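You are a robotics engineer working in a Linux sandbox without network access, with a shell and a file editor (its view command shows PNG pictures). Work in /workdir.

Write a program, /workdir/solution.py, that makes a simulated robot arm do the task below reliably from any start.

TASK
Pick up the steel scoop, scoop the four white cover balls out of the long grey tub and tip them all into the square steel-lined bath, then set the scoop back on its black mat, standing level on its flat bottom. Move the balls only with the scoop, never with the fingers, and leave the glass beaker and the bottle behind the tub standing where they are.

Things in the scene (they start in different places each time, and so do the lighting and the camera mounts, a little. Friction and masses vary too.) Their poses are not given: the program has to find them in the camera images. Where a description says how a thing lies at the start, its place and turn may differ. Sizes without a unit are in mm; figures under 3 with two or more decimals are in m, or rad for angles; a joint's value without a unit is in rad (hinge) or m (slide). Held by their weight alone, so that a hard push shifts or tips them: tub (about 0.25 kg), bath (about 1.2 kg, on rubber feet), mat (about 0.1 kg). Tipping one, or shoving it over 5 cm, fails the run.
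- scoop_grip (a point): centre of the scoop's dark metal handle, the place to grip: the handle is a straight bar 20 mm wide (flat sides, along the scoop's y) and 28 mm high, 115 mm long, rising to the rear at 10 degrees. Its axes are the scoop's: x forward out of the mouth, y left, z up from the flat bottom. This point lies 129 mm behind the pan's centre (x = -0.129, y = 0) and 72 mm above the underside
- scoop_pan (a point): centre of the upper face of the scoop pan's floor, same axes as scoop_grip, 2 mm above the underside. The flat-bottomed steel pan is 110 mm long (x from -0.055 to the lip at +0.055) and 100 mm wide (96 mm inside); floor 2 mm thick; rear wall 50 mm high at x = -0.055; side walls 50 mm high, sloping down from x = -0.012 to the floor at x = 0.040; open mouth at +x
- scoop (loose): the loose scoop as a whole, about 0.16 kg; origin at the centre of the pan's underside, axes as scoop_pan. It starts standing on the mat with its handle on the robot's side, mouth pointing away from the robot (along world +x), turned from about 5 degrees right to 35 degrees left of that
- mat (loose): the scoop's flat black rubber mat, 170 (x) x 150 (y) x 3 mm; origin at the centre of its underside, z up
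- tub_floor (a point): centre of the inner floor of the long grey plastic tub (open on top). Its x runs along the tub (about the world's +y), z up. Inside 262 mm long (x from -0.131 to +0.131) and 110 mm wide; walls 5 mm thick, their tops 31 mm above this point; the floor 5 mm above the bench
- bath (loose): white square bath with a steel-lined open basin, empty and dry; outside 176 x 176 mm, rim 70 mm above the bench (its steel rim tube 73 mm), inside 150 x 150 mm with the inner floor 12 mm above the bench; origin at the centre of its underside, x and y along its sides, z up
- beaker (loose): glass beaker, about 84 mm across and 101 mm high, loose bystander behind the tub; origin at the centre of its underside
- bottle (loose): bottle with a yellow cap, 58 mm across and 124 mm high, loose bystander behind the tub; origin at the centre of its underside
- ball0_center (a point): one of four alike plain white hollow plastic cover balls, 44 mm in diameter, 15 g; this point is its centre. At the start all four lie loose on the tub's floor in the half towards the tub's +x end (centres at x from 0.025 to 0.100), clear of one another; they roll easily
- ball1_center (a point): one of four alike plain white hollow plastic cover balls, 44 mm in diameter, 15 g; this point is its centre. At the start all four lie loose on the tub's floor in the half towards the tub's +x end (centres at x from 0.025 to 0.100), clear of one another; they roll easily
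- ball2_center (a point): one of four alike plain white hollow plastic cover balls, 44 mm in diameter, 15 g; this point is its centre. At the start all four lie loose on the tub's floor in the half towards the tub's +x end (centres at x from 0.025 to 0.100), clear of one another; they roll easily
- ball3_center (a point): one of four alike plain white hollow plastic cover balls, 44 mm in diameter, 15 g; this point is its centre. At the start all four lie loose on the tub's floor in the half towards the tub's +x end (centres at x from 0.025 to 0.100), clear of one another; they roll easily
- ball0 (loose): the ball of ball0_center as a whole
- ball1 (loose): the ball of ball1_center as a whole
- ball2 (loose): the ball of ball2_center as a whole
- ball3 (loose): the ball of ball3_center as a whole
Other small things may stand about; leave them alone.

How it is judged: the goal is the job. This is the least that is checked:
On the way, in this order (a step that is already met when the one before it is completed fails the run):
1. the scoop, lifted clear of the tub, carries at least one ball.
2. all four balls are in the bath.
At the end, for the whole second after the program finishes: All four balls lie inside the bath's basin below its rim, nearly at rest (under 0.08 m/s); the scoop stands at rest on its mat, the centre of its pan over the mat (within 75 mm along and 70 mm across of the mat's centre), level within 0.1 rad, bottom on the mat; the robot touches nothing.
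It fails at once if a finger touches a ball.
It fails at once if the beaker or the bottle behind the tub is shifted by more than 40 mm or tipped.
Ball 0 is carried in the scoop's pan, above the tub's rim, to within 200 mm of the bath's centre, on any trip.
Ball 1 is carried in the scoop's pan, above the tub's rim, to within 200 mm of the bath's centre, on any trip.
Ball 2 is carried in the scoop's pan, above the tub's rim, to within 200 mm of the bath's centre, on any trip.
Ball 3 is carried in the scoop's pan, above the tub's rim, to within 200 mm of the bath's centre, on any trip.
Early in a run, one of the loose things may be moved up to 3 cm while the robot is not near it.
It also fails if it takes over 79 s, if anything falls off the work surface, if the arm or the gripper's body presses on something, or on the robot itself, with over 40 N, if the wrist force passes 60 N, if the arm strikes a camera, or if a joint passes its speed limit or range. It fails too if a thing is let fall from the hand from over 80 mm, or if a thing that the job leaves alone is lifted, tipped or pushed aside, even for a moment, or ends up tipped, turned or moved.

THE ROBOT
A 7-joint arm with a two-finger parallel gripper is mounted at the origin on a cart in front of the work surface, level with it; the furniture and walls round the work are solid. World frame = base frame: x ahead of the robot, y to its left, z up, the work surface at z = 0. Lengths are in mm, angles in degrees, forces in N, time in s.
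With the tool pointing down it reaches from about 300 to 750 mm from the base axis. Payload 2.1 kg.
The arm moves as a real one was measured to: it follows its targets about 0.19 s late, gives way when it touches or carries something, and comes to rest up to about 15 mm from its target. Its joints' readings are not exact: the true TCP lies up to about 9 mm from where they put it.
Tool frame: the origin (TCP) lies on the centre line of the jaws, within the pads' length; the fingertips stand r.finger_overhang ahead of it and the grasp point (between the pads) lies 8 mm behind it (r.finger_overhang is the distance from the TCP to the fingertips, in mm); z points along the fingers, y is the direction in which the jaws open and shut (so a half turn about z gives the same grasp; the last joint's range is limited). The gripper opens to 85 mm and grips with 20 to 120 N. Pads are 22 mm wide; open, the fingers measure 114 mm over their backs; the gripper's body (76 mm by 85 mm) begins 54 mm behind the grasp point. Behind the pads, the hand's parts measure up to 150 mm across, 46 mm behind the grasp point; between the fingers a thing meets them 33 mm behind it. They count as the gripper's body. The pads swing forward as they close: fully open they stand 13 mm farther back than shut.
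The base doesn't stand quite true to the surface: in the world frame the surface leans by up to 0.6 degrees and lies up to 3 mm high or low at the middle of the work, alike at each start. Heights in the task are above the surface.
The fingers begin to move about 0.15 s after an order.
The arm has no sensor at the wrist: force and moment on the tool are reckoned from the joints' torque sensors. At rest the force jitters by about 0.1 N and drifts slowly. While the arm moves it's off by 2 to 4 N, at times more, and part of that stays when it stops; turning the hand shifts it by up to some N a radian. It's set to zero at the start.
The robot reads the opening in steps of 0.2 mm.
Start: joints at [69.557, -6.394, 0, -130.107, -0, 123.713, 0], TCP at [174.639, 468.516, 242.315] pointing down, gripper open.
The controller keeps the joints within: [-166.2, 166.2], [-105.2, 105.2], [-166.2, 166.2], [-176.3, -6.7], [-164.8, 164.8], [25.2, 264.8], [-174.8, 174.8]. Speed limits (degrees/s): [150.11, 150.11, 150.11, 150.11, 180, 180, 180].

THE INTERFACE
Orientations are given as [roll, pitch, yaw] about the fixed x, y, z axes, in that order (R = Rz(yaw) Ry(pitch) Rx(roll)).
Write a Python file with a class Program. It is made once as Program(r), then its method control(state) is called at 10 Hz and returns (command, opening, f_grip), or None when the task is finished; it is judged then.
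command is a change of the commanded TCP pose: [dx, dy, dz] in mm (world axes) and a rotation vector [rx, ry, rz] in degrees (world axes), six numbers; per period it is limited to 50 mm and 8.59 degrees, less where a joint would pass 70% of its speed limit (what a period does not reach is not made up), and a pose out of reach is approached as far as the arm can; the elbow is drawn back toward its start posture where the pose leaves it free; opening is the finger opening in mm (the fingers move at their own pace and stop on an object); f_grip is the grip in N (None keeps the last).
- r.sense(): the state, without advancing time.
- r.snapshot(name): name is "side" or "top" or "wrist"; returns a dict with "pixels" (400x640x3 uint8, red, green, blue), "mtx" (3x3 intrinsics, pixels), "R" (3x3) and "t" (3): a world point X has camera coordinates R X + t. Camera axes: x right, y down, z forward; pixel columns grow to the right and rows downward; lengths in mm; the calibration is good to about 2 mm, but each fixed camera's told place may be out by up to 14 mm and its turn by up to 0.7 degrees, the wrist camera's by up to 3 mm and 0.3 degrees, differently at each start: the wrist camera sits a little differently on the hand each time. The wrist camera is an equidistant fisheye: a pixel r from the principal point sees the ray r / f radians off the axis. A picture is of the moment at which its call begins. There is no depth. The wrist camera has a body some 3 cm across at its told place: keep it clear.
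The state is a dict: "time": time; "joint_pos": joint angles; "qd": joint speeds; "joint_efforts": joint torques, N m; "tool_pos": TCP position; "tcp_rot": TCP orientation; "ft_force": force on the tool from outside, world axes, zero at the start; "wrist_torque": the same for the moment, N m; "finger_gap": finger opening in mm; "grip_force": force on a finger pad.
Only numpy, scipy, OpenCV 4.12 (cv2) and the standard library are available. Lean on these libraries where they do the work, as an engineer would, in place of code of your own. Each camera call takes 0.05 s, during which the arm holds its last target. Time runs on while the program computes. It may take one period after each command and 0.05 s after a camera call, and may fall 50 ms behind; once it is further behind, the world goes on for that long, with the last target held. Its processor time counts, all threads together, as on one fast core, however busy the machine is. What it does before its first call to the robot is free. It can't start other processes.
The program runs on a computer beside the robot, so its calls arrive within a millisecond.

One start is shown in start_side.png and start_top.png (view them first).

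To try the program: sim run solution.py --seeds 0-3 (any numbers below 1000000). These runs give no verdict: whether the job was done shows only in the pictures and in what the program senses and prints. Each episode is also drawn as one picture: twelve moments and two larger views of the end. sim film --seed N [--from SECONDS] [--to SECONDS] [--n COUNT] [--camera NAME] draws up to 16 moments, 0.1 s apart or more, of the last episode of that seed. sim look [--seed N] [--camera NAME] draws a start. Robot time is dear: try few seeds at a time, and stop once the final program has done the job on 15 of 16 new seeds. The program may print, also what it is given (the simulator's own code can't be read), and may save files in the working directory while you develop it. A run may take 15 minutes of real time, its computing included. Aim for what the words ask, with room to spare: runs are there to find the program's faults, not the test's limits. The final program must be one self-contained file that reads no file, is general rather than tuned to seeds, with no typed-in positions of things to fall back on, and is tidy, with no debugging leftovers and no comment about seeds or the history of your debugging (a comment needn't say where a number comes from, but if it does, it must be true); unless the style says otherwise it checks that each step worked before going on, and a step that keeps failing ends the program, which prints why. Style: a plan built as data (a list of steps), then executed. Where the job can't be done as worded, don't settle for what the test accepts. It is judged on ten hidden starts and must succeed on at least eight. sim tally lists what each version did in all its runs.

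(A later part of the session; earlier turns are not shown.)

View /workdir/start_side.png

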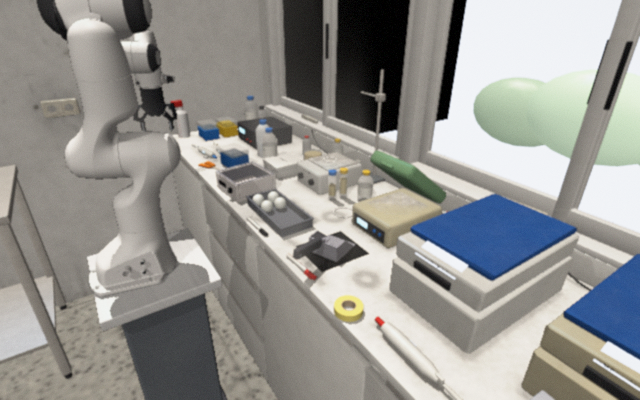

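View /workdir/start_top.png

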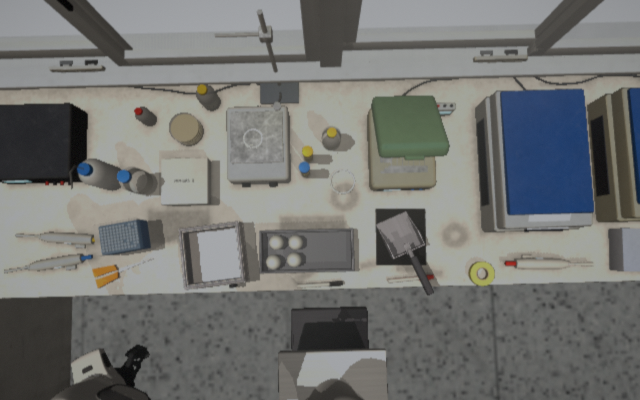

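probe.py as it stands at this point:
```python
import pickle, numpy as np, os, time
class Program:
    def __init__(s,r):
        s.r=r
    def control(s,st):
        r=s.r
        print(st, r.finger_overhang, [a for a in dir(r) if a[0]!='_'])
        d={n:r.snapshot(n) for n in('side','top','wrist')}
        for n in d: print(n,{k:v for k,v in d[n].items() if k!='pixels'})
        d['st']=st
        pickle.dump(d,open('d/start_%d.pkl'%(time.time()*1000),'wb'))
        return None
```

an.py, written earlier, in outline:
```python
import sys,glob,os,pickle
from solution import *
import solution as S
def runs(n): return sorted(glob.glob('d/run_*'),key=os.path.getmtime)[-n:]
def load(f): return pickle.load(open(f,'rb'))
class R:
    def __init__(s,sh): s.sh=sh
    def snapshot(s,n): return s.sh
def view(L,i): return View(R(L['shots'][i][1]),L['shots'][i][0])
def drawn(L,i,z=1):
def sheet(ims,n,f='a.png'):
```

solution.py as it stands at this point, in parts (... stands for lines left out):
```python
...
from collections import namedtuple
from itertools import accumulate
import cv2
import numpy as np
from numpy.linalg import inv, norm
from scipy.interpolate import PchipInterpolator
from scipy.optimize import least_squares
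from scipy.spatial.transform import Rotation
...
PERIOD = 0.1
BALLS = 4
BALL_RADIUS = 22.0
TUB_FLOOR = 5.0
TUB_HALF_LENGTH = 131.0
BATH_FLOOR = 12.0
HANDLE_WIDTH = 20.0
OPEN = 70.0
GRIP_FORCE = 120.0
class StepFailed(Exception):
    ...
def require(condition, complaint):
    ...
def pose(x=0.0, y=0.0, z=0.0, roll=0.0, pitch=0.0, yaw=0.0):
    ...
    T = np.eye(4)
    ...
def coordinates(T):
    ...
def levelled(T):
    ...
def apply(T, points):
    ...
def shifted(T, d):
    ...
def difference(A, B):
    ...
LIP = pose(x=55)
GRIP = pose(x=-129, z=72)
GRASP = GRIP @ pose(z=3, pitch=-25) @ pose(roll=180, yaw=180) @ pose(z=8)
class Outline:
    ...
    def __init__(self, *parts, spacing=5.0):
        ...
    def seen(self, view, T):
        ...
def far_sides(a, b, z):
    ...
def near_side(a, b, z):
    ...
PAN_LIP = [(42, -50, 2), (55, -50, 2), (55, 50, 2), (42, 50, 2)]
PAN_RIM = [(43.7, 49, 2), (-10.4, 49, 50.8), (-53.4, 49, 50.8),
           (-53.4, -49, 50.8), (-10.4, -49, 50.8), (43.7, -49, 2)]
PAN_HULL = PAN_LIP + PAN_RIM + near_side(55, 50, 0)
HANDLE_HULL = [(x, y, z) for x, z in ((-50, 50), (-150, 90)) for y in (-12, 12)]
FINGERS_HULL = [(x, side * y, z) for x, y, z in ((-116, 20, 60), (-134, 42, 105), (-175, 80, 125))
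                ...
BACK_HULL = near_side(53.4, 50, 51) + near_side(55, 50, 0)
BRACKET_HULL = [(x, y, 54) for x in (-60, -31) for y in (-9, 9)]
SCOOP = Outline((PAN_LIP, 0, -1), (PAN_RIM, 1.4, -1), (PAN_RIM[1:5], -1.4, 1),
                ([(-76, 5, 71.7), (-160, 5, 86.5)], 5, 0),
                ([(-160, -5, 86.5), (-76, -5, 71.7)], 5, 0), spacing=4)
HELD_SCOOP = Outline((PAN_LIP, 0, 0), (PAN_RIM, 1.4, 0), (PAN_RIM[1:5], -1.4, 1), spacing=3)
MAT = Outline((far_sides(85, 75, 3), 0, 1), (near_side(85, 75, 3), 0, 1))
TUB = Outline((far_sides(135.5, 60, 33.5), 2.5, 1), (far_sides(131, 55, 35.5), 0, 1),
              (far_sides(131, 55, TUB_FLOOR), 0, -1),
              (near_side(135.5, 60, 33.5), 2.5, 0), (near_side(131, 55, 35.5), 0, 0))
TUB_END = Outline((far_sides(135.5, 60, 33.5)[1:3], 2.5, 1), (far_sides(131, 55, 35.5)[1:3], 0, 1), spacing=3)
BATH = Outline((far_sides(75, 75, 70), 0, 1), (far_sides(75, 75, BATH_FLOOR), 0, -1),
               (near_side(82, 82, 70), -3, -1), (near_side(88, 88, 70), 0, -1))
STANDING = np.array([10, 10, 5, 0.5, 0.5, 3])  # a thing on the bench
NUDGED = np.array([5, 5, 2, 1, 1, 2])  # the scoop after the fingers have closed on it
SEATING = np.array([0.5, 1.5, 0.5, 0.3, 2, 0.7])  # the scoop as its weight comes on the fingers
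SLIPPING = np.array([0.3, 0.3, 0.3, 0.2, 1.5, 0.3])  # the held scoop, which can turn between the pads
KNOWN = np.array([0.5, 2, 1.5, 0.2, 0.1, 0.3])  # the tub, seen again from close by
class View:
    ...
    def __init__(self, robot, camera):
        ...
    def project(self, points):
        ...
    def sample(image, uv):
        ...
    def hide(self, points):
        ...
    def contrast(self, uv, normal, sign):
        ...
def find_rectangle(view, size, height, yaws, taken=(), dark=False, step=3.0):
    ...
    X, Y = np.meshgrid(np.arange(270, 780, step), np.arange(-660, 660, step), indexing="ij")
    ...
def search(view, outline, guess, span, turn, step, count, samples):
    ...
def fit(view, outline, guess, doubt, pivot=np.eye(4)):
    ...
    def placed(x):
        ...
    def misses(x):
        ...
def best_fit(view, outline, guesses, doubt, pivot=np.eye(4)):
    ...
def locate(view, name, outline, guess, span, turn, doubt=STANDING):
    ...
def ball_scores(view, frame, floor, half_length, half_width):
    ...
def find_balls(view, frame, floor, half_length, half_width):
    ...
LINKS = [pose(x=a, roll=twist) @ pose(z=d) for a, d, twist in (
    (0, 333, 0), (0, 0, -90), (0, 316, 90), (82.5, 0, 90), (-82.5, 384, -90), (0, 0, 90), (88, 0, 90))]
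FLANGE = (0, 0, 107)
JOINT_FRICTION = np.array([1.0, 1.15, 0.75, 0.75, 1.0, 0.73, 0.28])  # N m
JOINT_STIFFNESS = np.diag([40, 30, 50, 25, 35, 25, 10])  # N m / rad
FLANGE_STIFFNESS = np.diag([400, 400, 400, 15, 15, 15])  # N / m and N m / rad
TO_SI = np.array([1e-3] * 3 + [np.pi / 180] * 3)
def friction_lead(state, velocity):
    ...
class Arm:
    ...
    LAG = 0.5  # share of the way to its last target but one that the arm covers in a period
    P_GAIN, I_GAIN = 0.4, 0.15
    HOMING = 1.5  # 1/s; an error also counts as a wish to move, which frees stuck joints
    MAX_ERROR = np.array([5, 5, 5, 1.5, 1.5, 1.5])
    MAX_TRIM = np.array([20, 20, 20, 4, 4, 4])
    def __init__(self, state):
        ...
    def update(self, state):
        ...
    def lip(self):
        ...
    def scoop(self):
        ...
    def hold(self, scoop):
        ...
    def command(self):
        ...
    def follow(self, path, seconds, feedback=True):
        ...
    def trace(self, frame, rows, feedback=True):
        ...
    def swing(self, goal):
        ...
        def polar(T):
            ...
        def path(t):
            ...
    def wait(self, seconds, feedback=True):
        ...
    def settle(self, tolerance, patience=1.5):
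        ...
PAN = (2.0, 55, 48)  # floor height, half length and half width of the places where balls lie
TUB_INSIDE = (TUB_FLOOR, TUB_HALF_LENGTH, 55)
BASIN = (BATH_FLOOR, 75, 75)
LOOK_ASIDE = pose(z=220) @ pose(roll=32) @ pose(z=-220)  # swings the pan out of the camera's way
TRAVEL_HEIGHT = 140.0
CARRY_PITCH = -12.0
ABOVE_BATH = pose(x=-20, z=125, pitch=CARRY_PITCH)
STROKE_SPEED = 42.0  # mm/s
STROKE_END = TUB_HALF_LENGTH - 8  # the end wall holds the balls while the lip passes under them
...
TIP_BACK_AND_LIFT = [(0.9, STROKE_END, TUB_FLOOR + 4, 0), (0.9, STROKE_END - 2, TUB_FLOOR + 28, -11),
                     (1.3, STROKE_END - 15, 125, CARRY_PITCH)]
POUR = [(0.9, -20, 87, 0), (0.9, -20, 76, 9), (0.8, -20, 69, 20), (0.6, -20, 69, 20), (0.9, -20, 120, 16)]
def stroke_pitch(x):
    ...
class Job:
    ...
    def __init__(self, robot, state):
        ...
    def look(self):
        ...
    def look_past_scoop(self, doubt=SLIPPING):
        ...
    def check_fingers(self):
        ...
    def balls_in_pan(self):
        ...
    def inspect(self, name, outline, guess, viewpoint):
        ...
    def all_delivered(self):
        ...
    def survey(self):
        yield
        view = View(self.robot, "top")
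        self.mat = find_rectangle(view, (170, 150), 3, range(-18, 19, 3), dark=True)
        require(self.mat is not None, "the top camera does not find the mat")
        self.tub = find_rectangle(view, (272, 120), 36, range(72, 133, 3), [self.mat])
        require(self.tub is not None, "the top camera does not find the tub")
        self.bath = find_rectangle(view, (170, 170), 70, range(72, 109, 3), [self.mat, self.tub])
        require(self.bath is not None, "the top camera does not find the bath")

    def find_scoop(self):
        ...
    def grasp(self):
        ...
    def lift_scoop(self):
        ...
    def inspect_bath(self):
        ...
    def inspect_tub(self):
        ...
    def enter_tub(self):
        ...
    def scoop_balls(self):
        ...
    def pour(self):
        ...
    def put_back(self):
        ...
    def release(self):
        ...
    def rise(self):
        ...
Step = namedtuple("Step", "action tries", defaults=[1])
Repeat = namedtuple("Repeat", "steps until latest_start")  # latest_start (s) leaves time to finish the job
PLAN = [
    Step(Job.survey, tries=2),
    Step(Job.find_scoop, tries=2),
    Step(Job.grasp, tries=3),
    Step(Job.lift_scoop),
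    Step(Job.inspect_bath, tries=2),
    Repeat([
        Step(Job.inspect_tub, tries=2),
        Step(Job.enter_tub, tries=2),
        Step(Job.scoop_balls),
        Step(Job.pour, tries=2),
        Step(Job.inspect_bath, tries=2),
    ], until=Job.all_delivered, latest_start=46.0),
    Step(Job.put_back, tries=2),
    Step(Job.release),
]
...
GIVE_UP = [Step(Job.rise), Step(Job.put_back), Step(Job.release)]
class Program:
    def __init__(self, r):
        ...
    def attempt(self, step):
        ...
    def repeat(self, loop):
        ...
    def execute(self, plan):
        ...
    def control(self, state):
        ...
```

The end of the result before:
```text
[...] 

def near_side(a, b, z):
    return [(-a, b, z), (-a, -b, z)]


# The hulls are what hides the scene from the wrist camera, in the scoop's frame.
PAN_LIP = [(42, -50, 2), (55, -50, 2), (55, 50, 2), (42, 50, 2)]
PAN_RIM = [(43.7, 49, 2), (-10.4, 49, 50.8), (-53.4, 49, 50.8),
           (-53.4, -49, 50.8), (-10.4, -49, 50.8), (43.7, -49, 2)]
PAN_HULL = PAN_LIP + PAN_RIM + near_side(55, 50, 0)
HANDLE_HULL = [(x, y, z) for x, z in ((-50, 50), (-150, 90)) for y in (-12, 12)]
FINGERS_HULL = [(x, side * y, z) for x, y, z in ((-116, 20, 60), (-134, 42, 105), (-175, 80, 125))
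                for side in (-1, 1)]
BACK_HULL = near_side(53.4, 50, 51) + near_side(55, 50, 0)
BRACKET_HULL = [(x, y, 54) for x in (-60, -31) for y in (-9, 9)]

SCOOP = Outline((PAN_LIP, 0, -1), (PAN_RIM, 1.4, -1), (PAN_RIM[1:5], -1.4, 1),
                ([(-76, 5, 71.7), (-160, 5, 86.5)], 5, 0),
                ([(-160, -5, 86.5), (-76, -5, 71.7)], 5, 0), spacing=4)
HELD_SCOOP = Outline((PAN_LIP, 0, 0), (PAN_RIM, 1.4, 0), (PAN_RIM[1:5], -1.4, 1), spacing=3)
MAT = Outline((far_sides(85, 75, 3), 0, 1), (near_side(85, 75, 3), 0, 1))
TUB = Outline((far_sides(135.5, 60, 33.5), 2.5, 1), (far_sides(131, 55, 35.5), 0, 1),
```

```bash
cd /workdir; md5sum solution.py; sim run solution.py --seeds 101-108 | grep -v drawn
cat > ends.py <<'E'
import sys,subprocess,cv2,numpy as np,re
rows=[]
for s in sys.argv[1:]:
    o=subprocess.run(f'sim film --seed {s} --from 0 --n 4 --camera top',shell=True,capture_output=True,text=True).stdout
    im=cv2.imread(re.search(r'/\S+png',o).group());h,w=im.shape[0]//2,im.shape[1]//2
    a,b=im[:h,:w][90:340,90:500],im[h:,w:][90:340,90:500]
    rows.append(np.hstack([b,np.dstack([a[...,1],b[...,1],b[...,1]])]))
cv2.imwrite('a.png',cv2.resize(np.vstack([np.hstack(rows[i:i+2]) for i in range(0,len(rows),2)]),None,fx=1.2,fy=1.2,interpolation=cv2.INTER_CUBIC))
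E
python3 ends.py 101 102 103 104 105 106 107 108
```

View /workdir/a.png

```text
c42d5cfaaf036d029aeb2fc6bfa17923  solution.py
seed 101: ran (47.49 s, 3.04 s of it while the program computed)
  peaks (forces smoothed over 0.04 s; joint_speed as a share of its limit): {'wrist_N': 3.03, 'joint_speed': 0.24}
seed 102: ran (46.91 s, 3.26 s of it while the program computed)
  peaks (forces smoothed over 0.04 s; joint_speed as a share of its limit): {'wrist_N': 3.25, 'joint_speed': 0.26}
seed 103: ran (48.26 s, 3.41 s of it while the program computed)
  peaks (forces smoothed over 0.04 s; joint_speed as a share of its limit): {'wrist_N': 3.16, 'joint_speed': 0.3}
seed 104: ran (47.5 s, 3.35 s of it while the program computed)
  peaks (forces smoothed over 0.04 s; joint_speed as a share of its limit): {'wrist_N': 3.06, 'joint_speed': 0.22}
seed 105: ran (48.09 s, 3.49 s of it while the program computed)
  peaks (forces smoothed over 0.04 s; joint_speed as a share of its limit): {'wrist_N': 2.88, 'joint_speed': 0.24}
seed 106: ran (50.03 s, 3.82 s of it while the program computed)
  peaks (forces smoothed over 0.04 s; joint_speed as a share of its limit): {'wrist_N': 3.34, 'joint_speed': 0.42}
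seed 107: ran (46.38 s, 3.43 s of it while the program computed)
  peaks (forces smoothed over 0.04 s; joint_speed as a share of its limit): {'wrist_N': 3.4, 'joint_speed': 0.26}
seed 108: ran (49.26 s, 3.66 s of it while the program computed)
  peaks (forces smoothed over 0.04 s; joint_speed as a share of its limit): {'wrist_N': 3.27, 'joint_speed': 0.26}
  printed:
    Only 3 balls are seen in the pan; the tub is checked again after pouring
8 run
```

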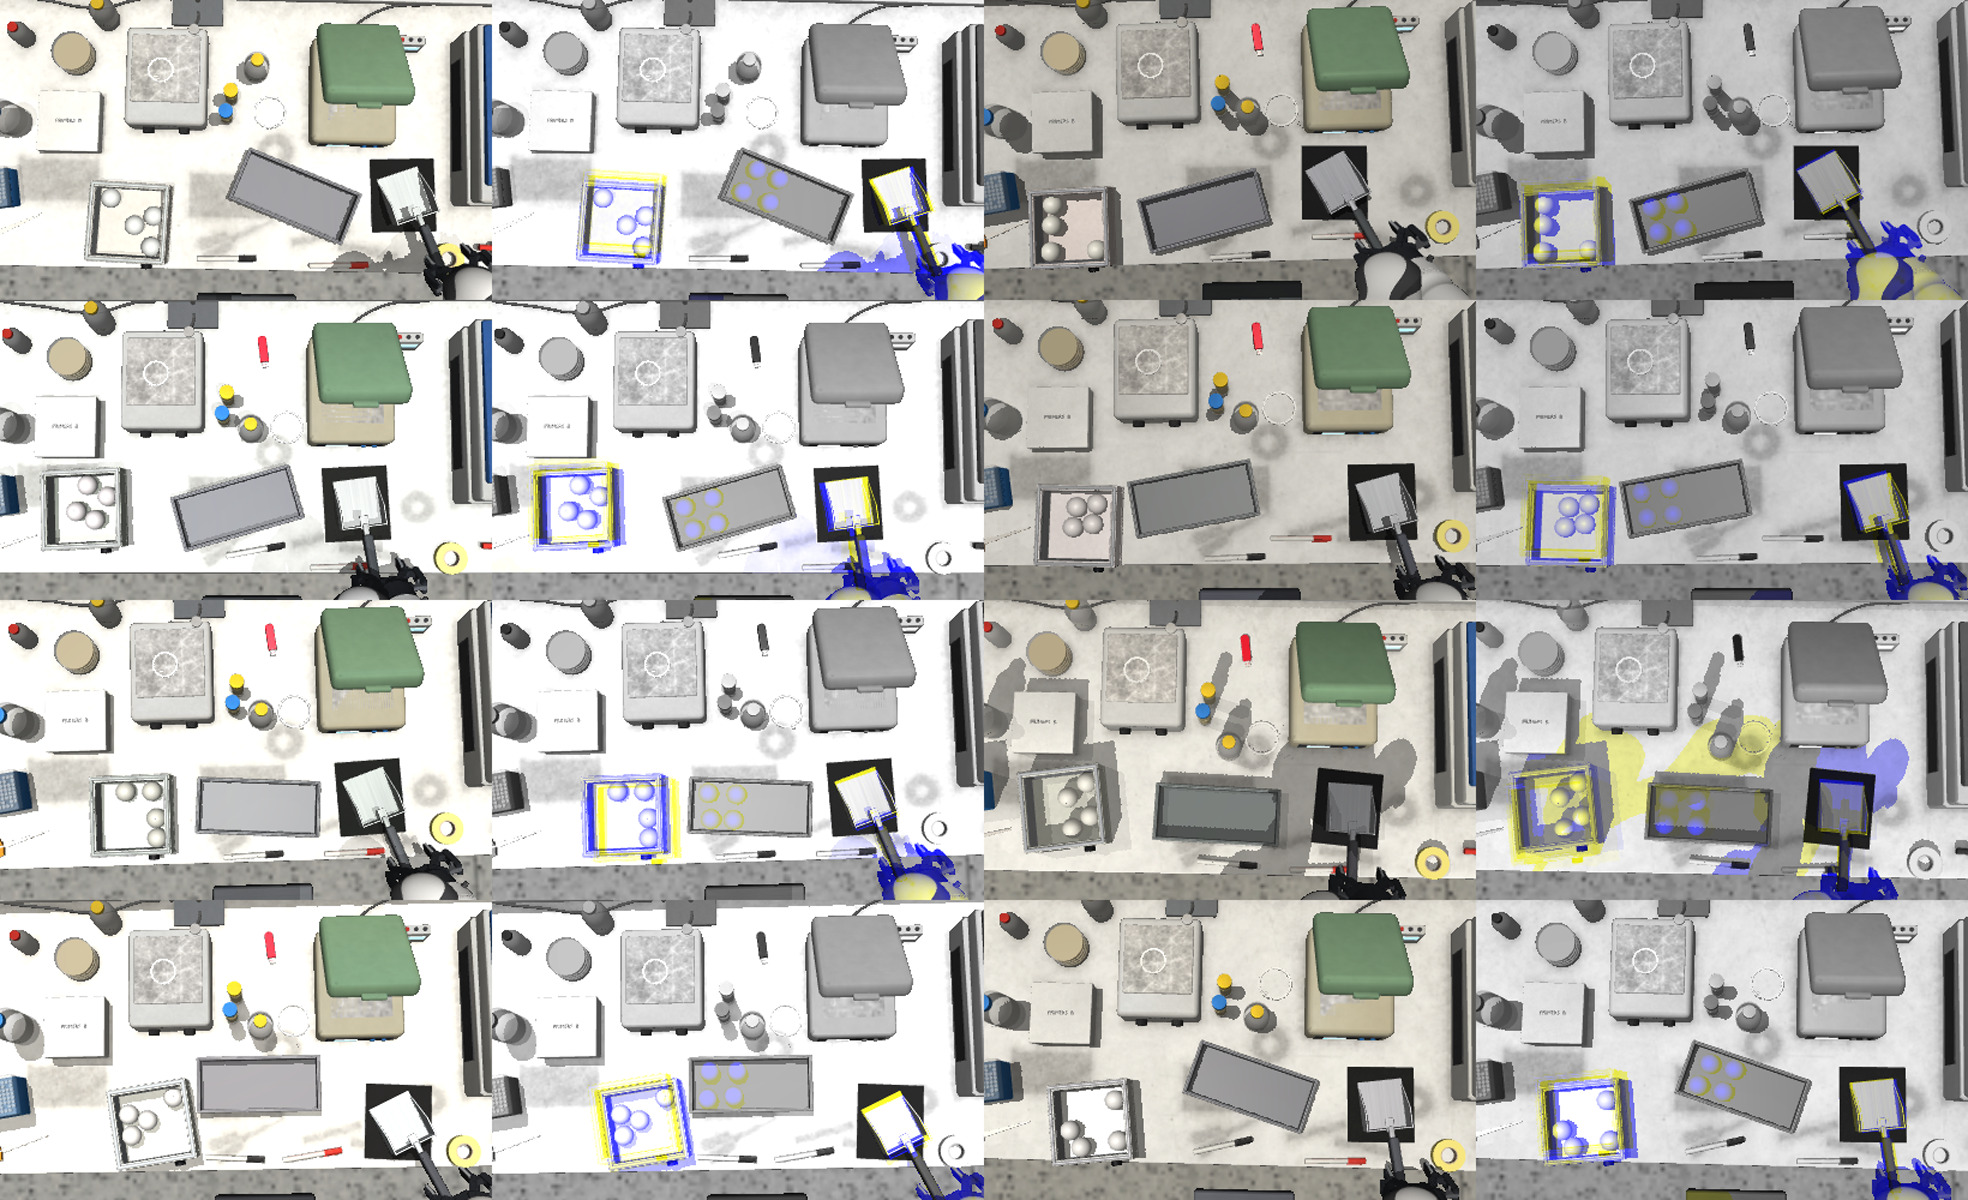

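```bash
cd /workdir; sed -i 's/range(72, 133, 3)/range(48, 133, 3)/; s/range(72, 109, 3)/range(66, 115, 3)/' solution.py; sed -i '/print(/d' probe.py; rm d/start_*; sim run probe.py --seeds 200-223 | tail -1
cat > t6.py <<'E'
from an import *
ims=[]
for f in sorted(glob.glob('d/start_*')):
    d=load(f);j=Job(R(d['top']),d['st']);list(j.survey());v=View(j.robot,'top');im=d['top']['pixels'][...,::-1].copy()
    print(*[coordinates(T)[[0,1,5]] for T in(j.mat,j.tub,j.bath)])
    for T,a,b,h in((j.mat,85,75,3),(j.tub,136,60,36),(j.bath,85,85,70)): cv2.polylines(im,[np.int32(v.project(apply(T,far_sides(a,b,h))).round())],True,(0,0,255))
    ims.append(im[140:330,130:500])
sheet(ims,4)
E
python3 t6.py
```

View /workdir/a.png

```text
24 run
[ 486. -300.   -3.] [498. -30.  87.] [450. 312.  87.]
[ 513. -255.    3.] [489.  -6.  87.] [447. 321.  96.]
[ 474. -264.   -3.] [516.   0.  72.] [432. 405.  90.]
[ 498. -261.    0.] [516. 138.  99.] [432. 408.  90.]
[ 510. -261.   -6.] [459.  57.  93.] [441. 354.  84.]
[ 504. -318.    0.] [546.  57. 105.] [447. 327.  81.]
[ 504. -324.    6.] [501.  72.  96.] [435. 348.  96.]
[ 486. -279.    0.] [480. 117. 102.] [459. 402.  87.]
[ 444. -267.    3.] [471. 129.  93.] [468. 384.  99.]
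[ 450. -267.    6.] [498.   9.  99.] [432. 306.  93.]
[ 489. -291.    6.] [495.  12.  93.] [447. 264.  90.]
[ 483. -219.   -3.] [450.  72. 102.] [423. 378.  93.]
[ 453. -291.    6.] [504.  18.  75.] [471. 279.  90.]
[ 492. -240.    6.] [492.  57. 108.] [432. 363.  84.]
[ 465. -282.   -3.] [456.  21.  99.] [465. 330.  81.]
[ 504. -333.   -3.] [486. -21.  75.] [438. 252.  93.]
[ 471. -204.    0.] [501.  63.  90.] [435. 363.  90.]
[ 516. -255.    3.] [462.   9.  93.] [453. 408.  93.]
[ 498. -345.    0.] [495.  33.  93.] [426. 327.  81.]
[ 483. -282.   -3.] [474.  57.  93.] [423. 348.  87.]
[ 495. -225.   -3.] [477.  87.  99.] [447. 354.  99.]
[ 489. -282.    3.] [465. 111. 111.] [462. 402.  84.]
[ 486. -273.   -3.] [459.  12. 105.] [468. 270.  90.]
[ 504. -198.    6.] [507.  33.  87.] [474. 285.  93.]
```

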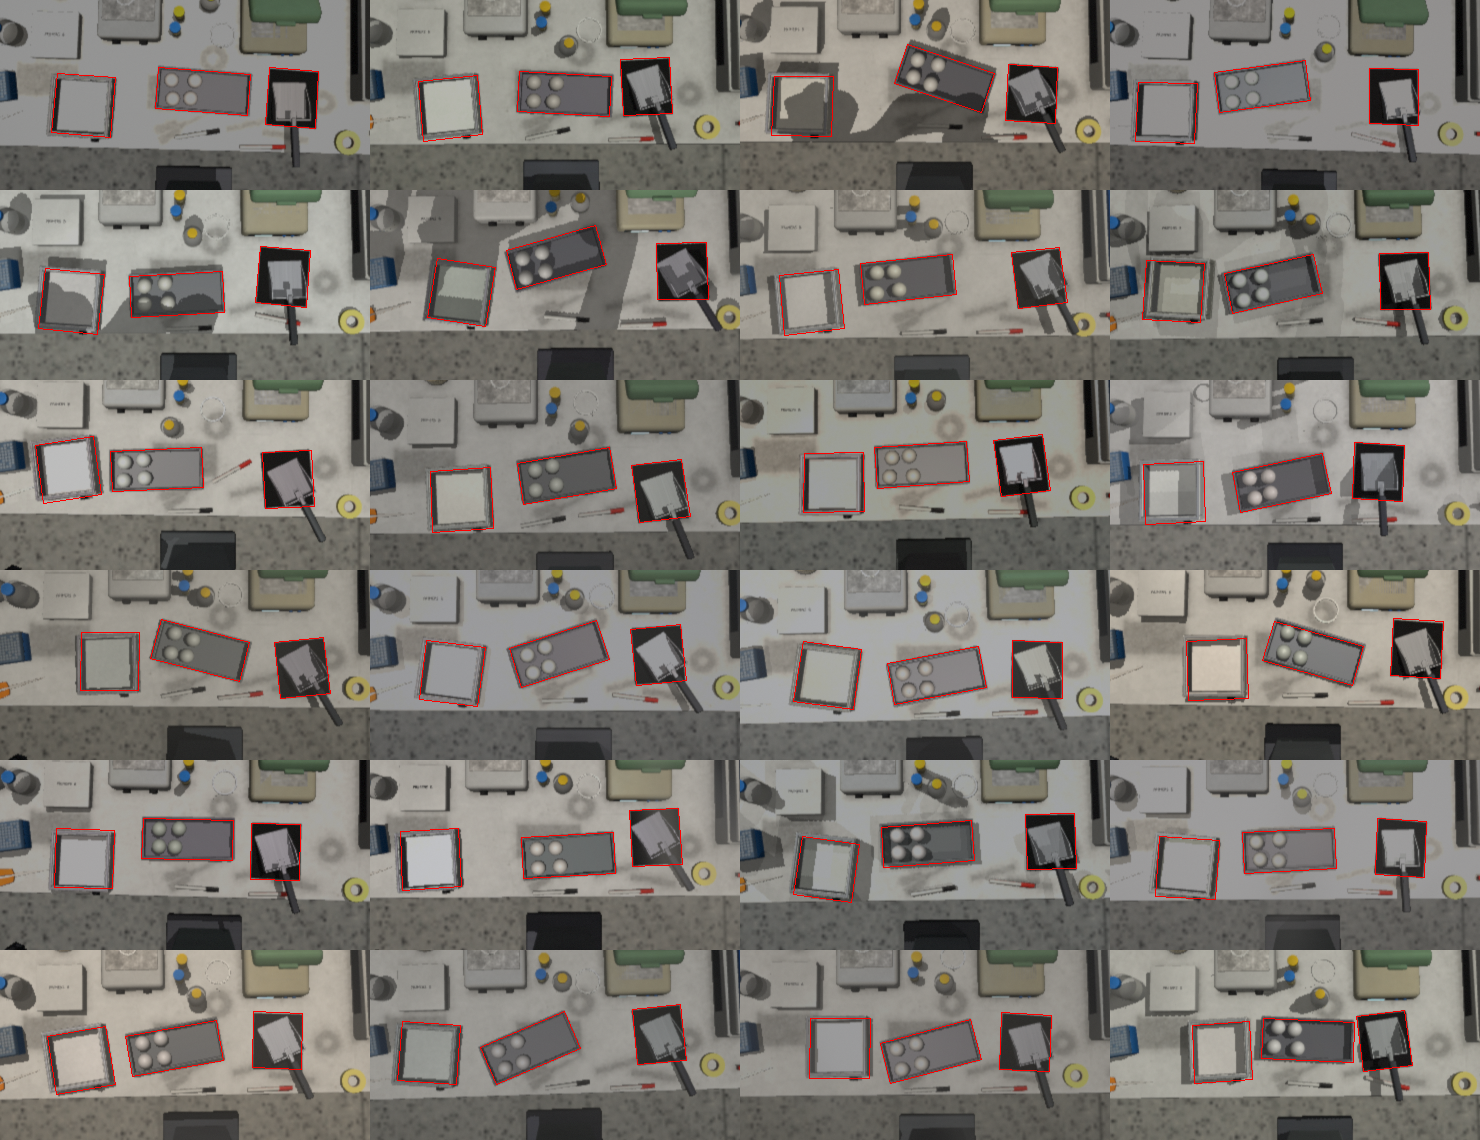

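```bash
cd /workdir; md5sum solution.py; sim run solution.py --seeds 200-207 | grep -v drawn; python3 ends.py 200 201 202 203 204 205 206 207
```

View /workdir/a.png

```text
86c5e9f82f314d9797c9d49507da38e3  solution.py
seed 200: ran (50.07 s, 3.67 s of it while the program computed)
  peaks (forces smoothed over 0.04 s; joint_speed as a share of its limit): {'wrist_N': 3.01, 'joint_speed': 0.28}
seed 201: ran (47.84 s, 3.39 s of it while the program computed)
  peaks (forces smoothed over 0.04 s; joint_speed as a share of its limit): {'wrist_N': 3.22, 'joint_speed': 0.23}
seed 202: ran (49.35 s, 3.85 s of it while the program computed)
  peaks (forces smoothed over 0.04 s; joint_speed as a share of its limit): {'wrist_N': 3.19, 'joint_speed': 0.24}
seed 203: ran (51.33 s, 3.83 s of it while the program computed)
  peaks (forces smoothed over 0.04 s; joint_speed as a share of its limit): {'wrist_N': 2.76, 'joint_speed': 0.23}
seed 204: ran (49.32 s, 3.72 s of it while the program computed)
  peaks (forces smoothed over 0.04 s; joint_speed as a share of its limit): {'wrist_N': 3.2, 'joint_speed': 0.34}
seed 205: ran (50.16 s, 3.66 s of it while the program computed)
  peaks (forces smoothed over 0.04 s; joint_speed as a share of its limit): {'wrist_N': 2.92, 'joint_speed': 0.38}
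seed 206: ran (49.52 s, 3.82 s of it while the program computed)
  peaks (forces smoothed over 0.04 s; joint_speed as a share of its limit): {'wrist_N': 2.88, 'joint_speed': 0.25}
seed 207: ran (49.49 s, 3.89 s of it while the program computed)
  peaks (forces smoothed over 0.04 s; joint_speed as a share of its limit): {'wrist_N': 3.16, 'joint_speed': 0.23}
8 run
```

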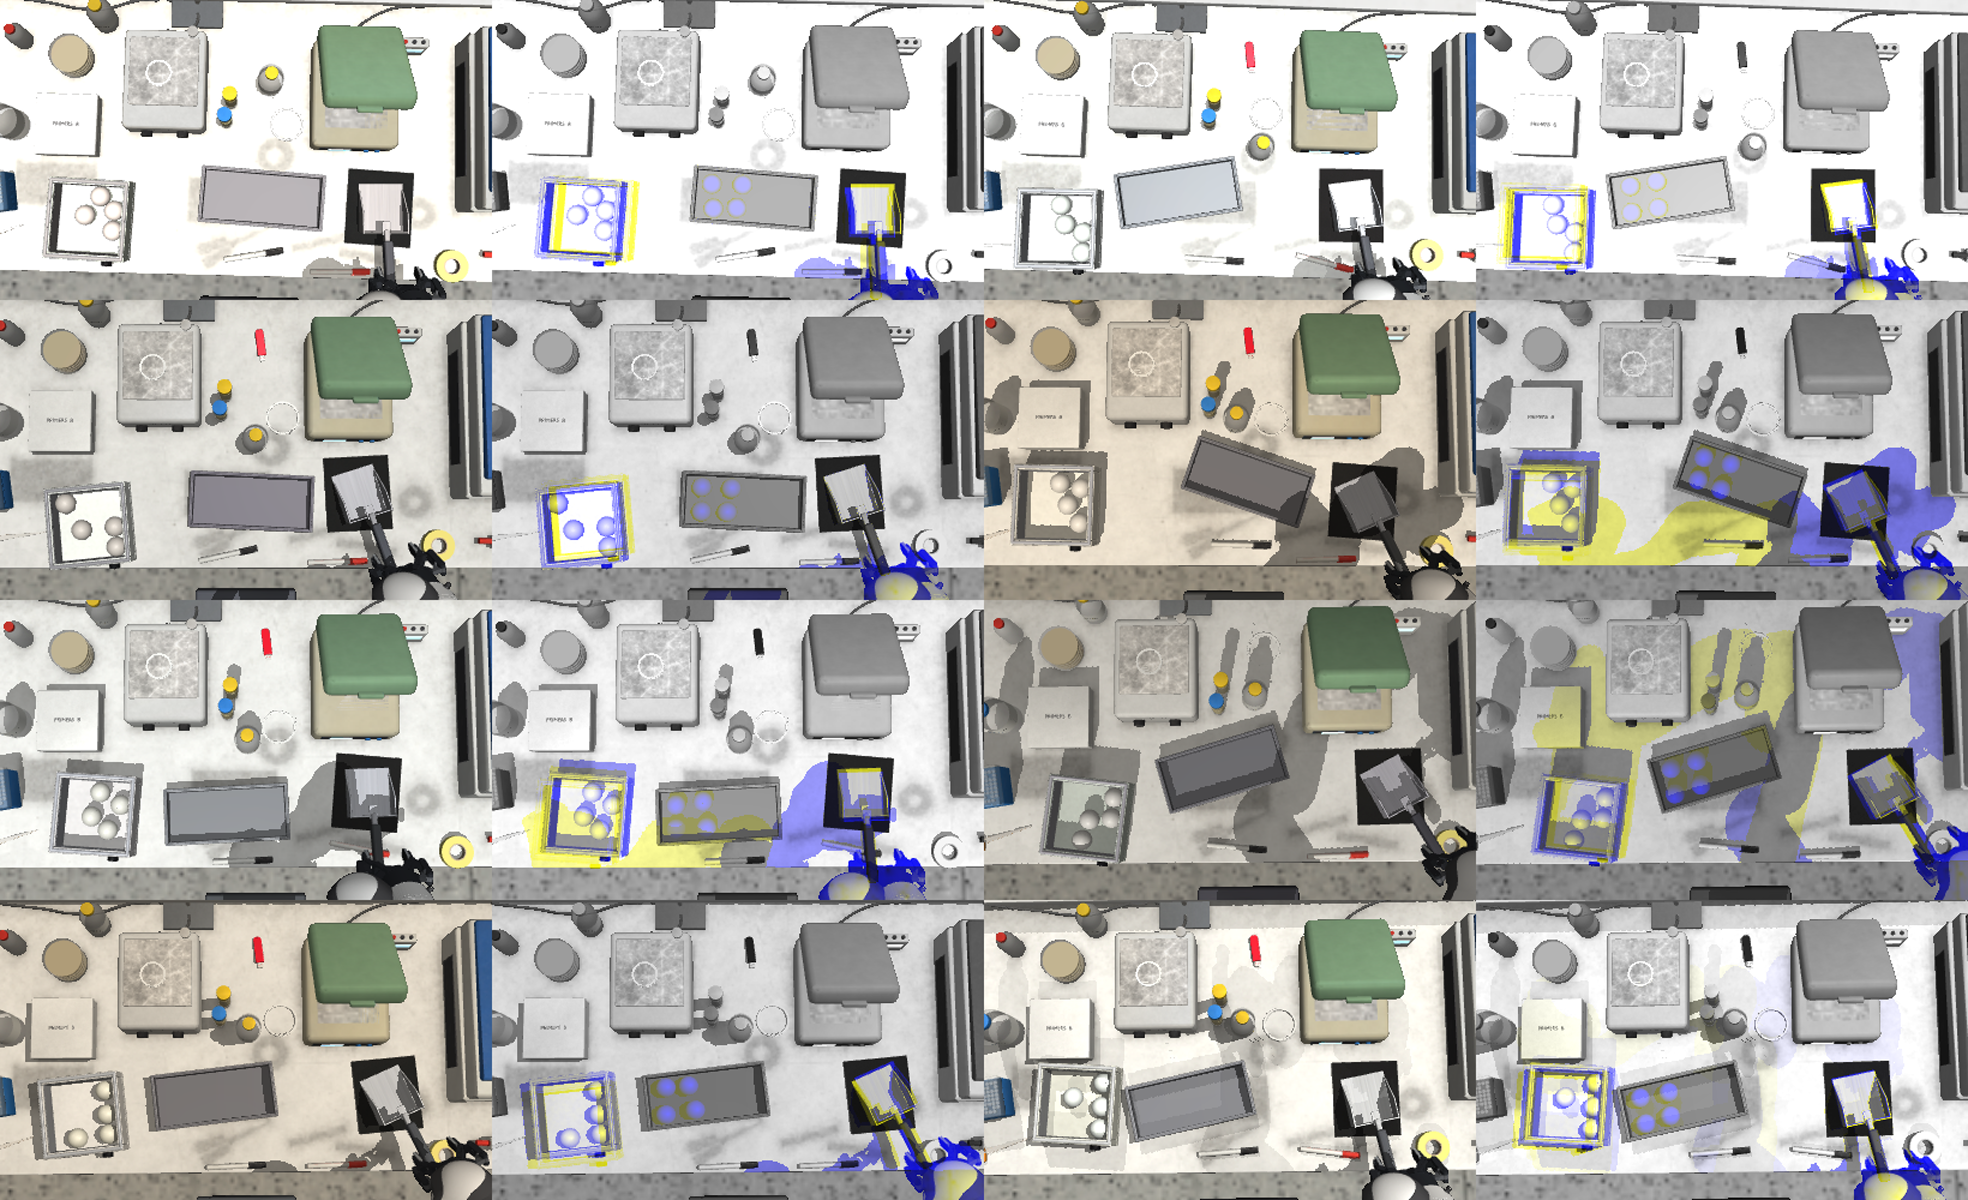

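```bash
cd /workdir; sim run solution.py --seeds 208-215 | grep -v drawn; python3 ends.py 208 209 210 211 212 213 214 215
p=$(sim film --seed 200 --from 0 --to 7.5 --n 16 --camera top | grep -o '/\S*png'); cp $p b.png; sim tally solution.py | tail -8; md5sum solution.py
```

View /workdir/a.png

View /workdir/b.png

```text
seed 208: ran (29.8 s, 3.4 s of it while the program computed)
  peaks (forces smoothed over 0.04 s; joint_speed as a share of its limit): {'wrist_N': 2.23, 'joint_speed': 0.22}
  printed:
    Stopping: inspect_tub: the tub's end wall is not seen where it should be
seed 209: ran (49.2 s, 4.0 s of it while the program computed)
  peaks (forces smoothed over 0.04 s; joint_speed as a share of its limit): {'wrist_N': 3.17, 'joint_speed': 0.24}
seed 210: ran (49.08 s, 3.88 s of it while the program computed)
  peaks (forces smoothed over 0.04 s; joint_speed as a share of its limit): {'wrist_N': 3.27, 'joint_speed': 0.25}
seed 211: ran (47.6 s, 3.25 s of it while the program computed)
  peaks (forces smoothed over 0.04 s; joint_speed as a share of its limit): {'wrist_N': 3.41, 'joint_speed': 0.55}
seed 212: ran (48.5 s, 3.8 s of it while the program computed)
  peaks (forces smoothed over 0.04 s; joint_speed as a share of its limit): {'wrist_N': 2.91, 'joint_speed': 0.25}
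seed 213: ran (48.85 s, 3.25 s of it while the program computed)
  peaks (forces smoothed over 0.04 s; joint_speed as a share of its limit): {'wrist_N': 2.89, 'joint_speed': 0.34}
seed 214: ran (49.46 s, 3.86 s of it while the program computed)
  peaks (forces smoothed over 0.04 s; joint_speed as a share of its limit): {'wrist_N': 3.07, 'joint_speed': 0.24}
seed 215: ran (46.82 s, 3.37 s of it while the program computed)
  peaks (forces smoothed over 0.04 s; joint_speed as a share of its limit): {'wrist_N': 2.78, 'joint_speed': 0.25}
8 run
version 3, dev.py: 1 runs, on seeds 0; peak wrist force 7 N, highest fall 22 mm, largest shift of a thing to be left alone 0 mm
version 4, exp.py: 3 runs, on seeds 1-3; peak wrist force 10 N, highest fall 0 mm, largest shift of a thing to be left alone 0 mm
version 5, dev.py: 4 runs, on seeds 1-4; peak wrist force 16 N, highest fall 90 mm, largest shift of a thing to be left alone 4 mm
version 6, dev.py: 4 runs, on seeds 2,5-7; peak wrist force 3 N, highest fall 32 mm, largest shift of a thing to be left alone 0 mm
version 7, exp.py: 1 runs, on seeds 8; peak wrist force 3 N, highest fall 25 mm, largest shift of a thing to be left alone 0 mm
version 8, solution.py: 8 runs, on seeds 101-108; peak wrist force 3 N, highest fall 62 mm, largest shift of a thing to be left alone 0 mm
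version 9, probe.py: 24 runs, on seeds 200-223; peak wrist force 0 N, highest fall 0 mm, largest shift of a thing to be left alone 0 mm
version 10, solution.py as it stands: 16 runs, on seeds 200-215; peak wrist force 3 N, highest fall 40 mm, largest shift of a thing to be left alone 0 mm
86c5e9f82f314d9797c9d49507da38e3  solution.py
```

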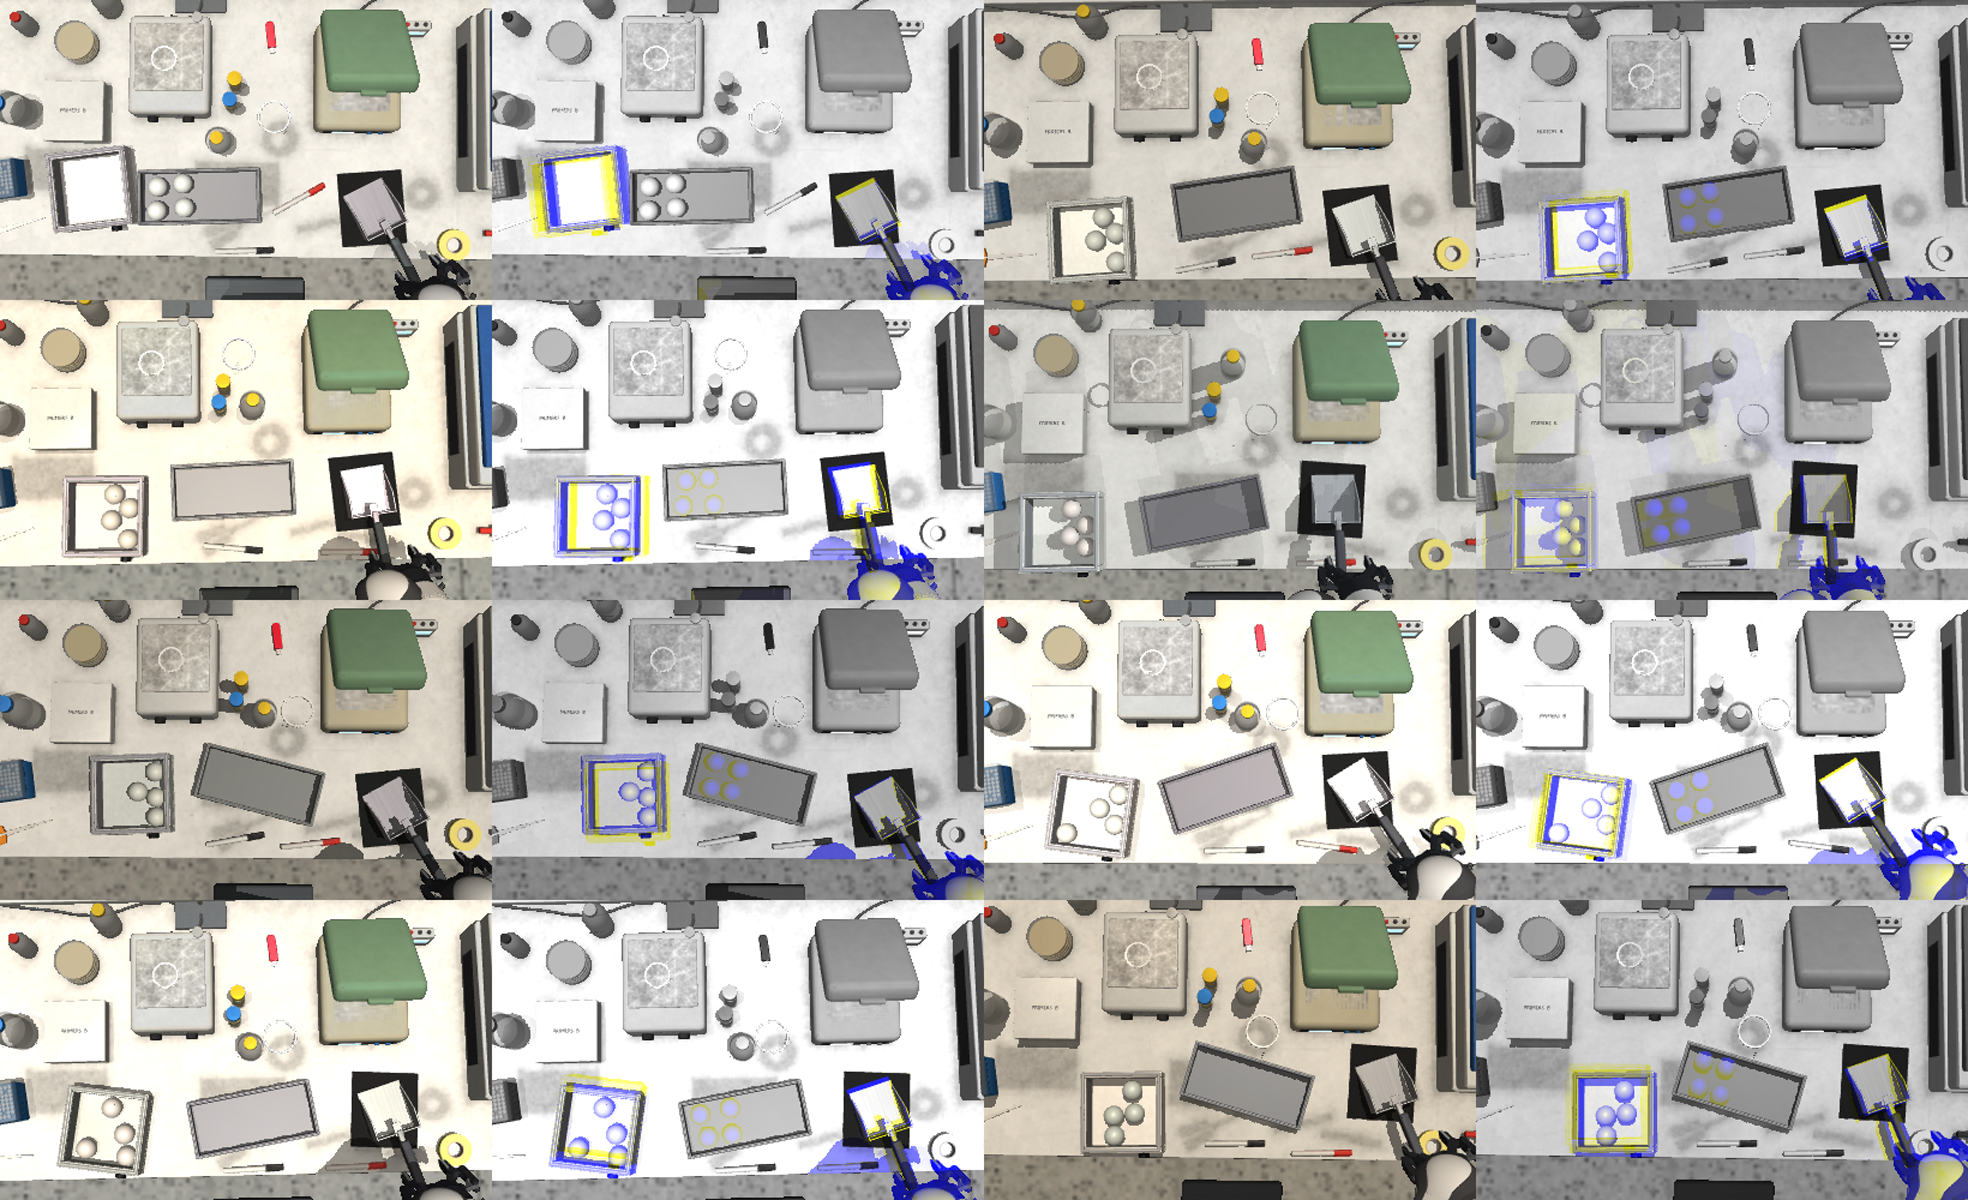

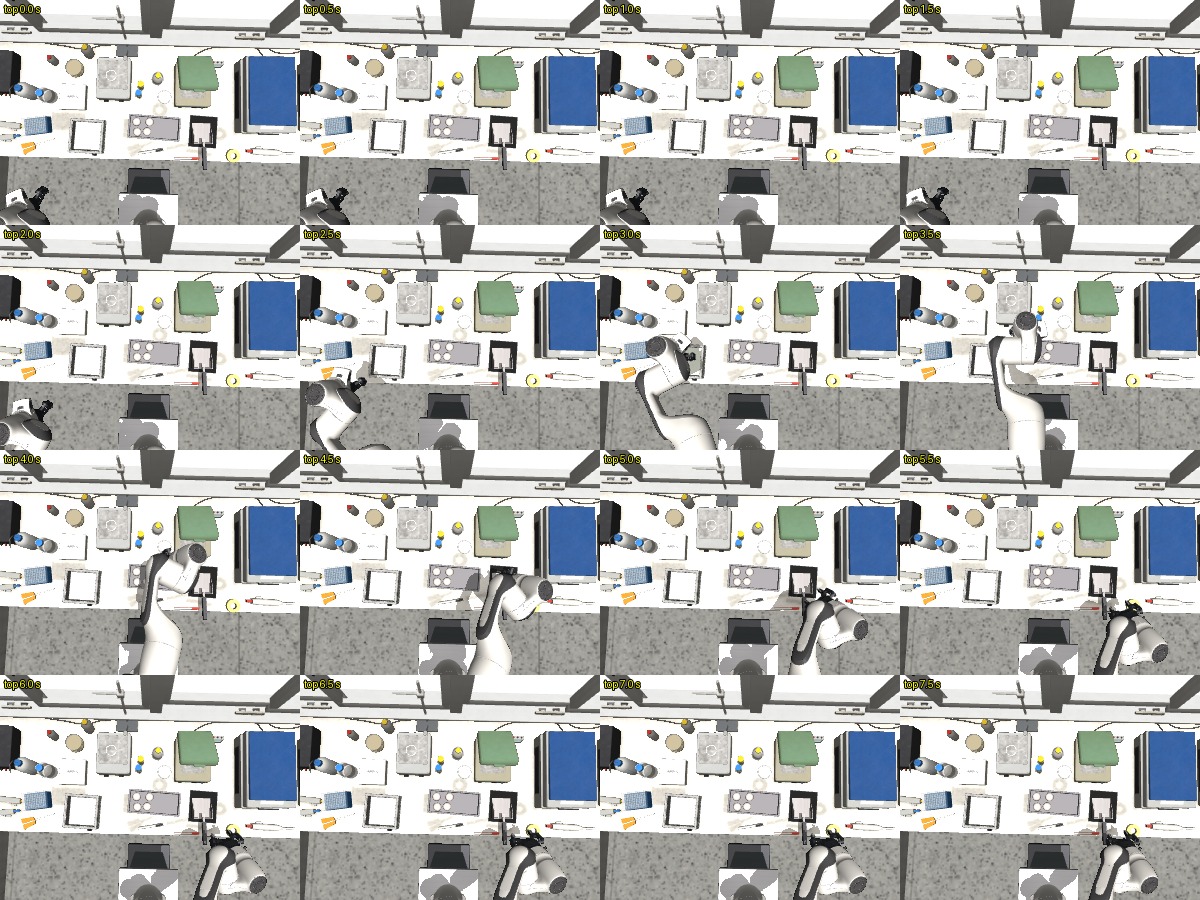

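```bash
cd /workdir; p=$(sim film --seed 208 --from 17.5 --to 20.5 --n 4 --camera wrist | grep -o '/\S*png'); cp $p b.png; mkdir -p dev_scratch; for f in *.py *.sh; do [ $f = solution.py ] || mv $f dev_scratch/; done; mv d dev_scratch/; grep -nE "open\(|DEV|seed|pickle" solution.py; md5sum solution.py
```

View /workdir/b.png

```text
86c5e9f82f314d9797c9d49507da38e3  solution.py
```

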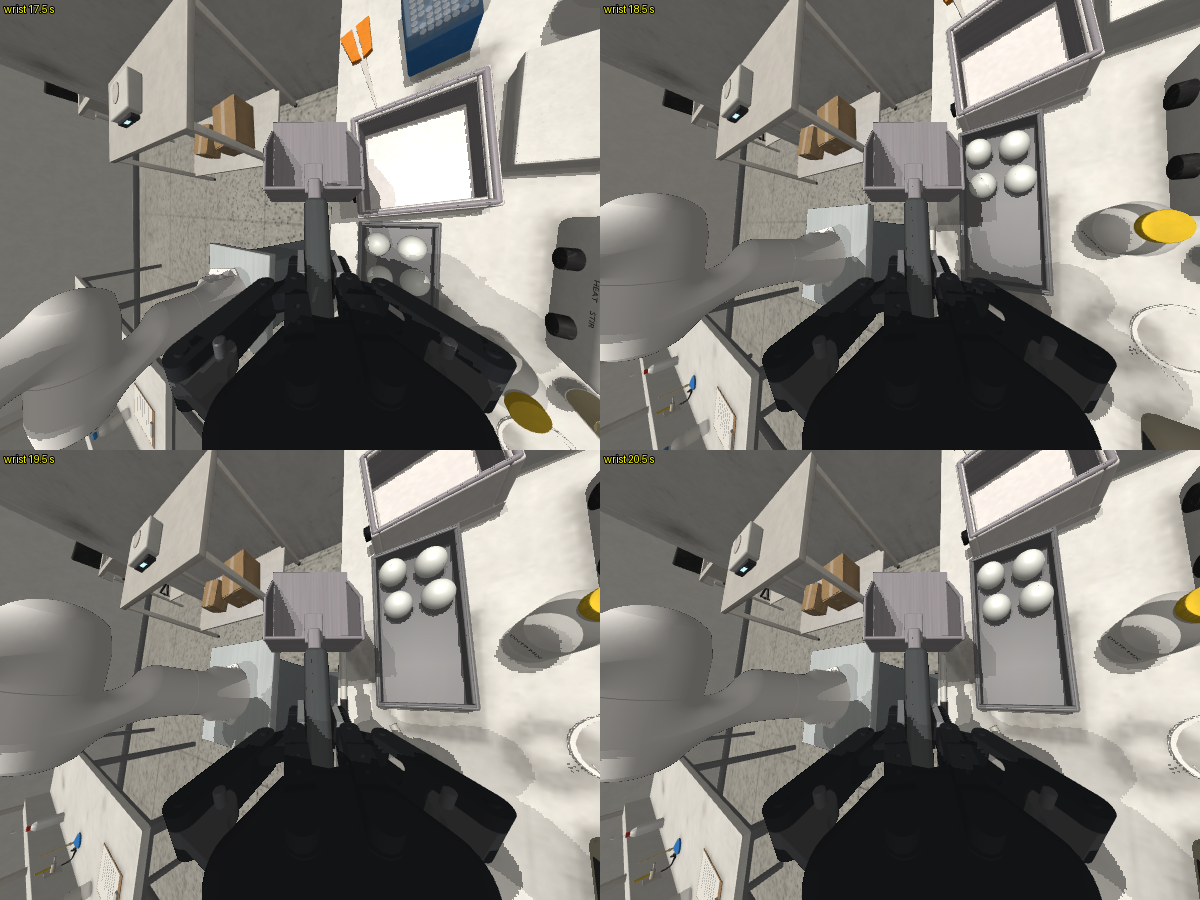

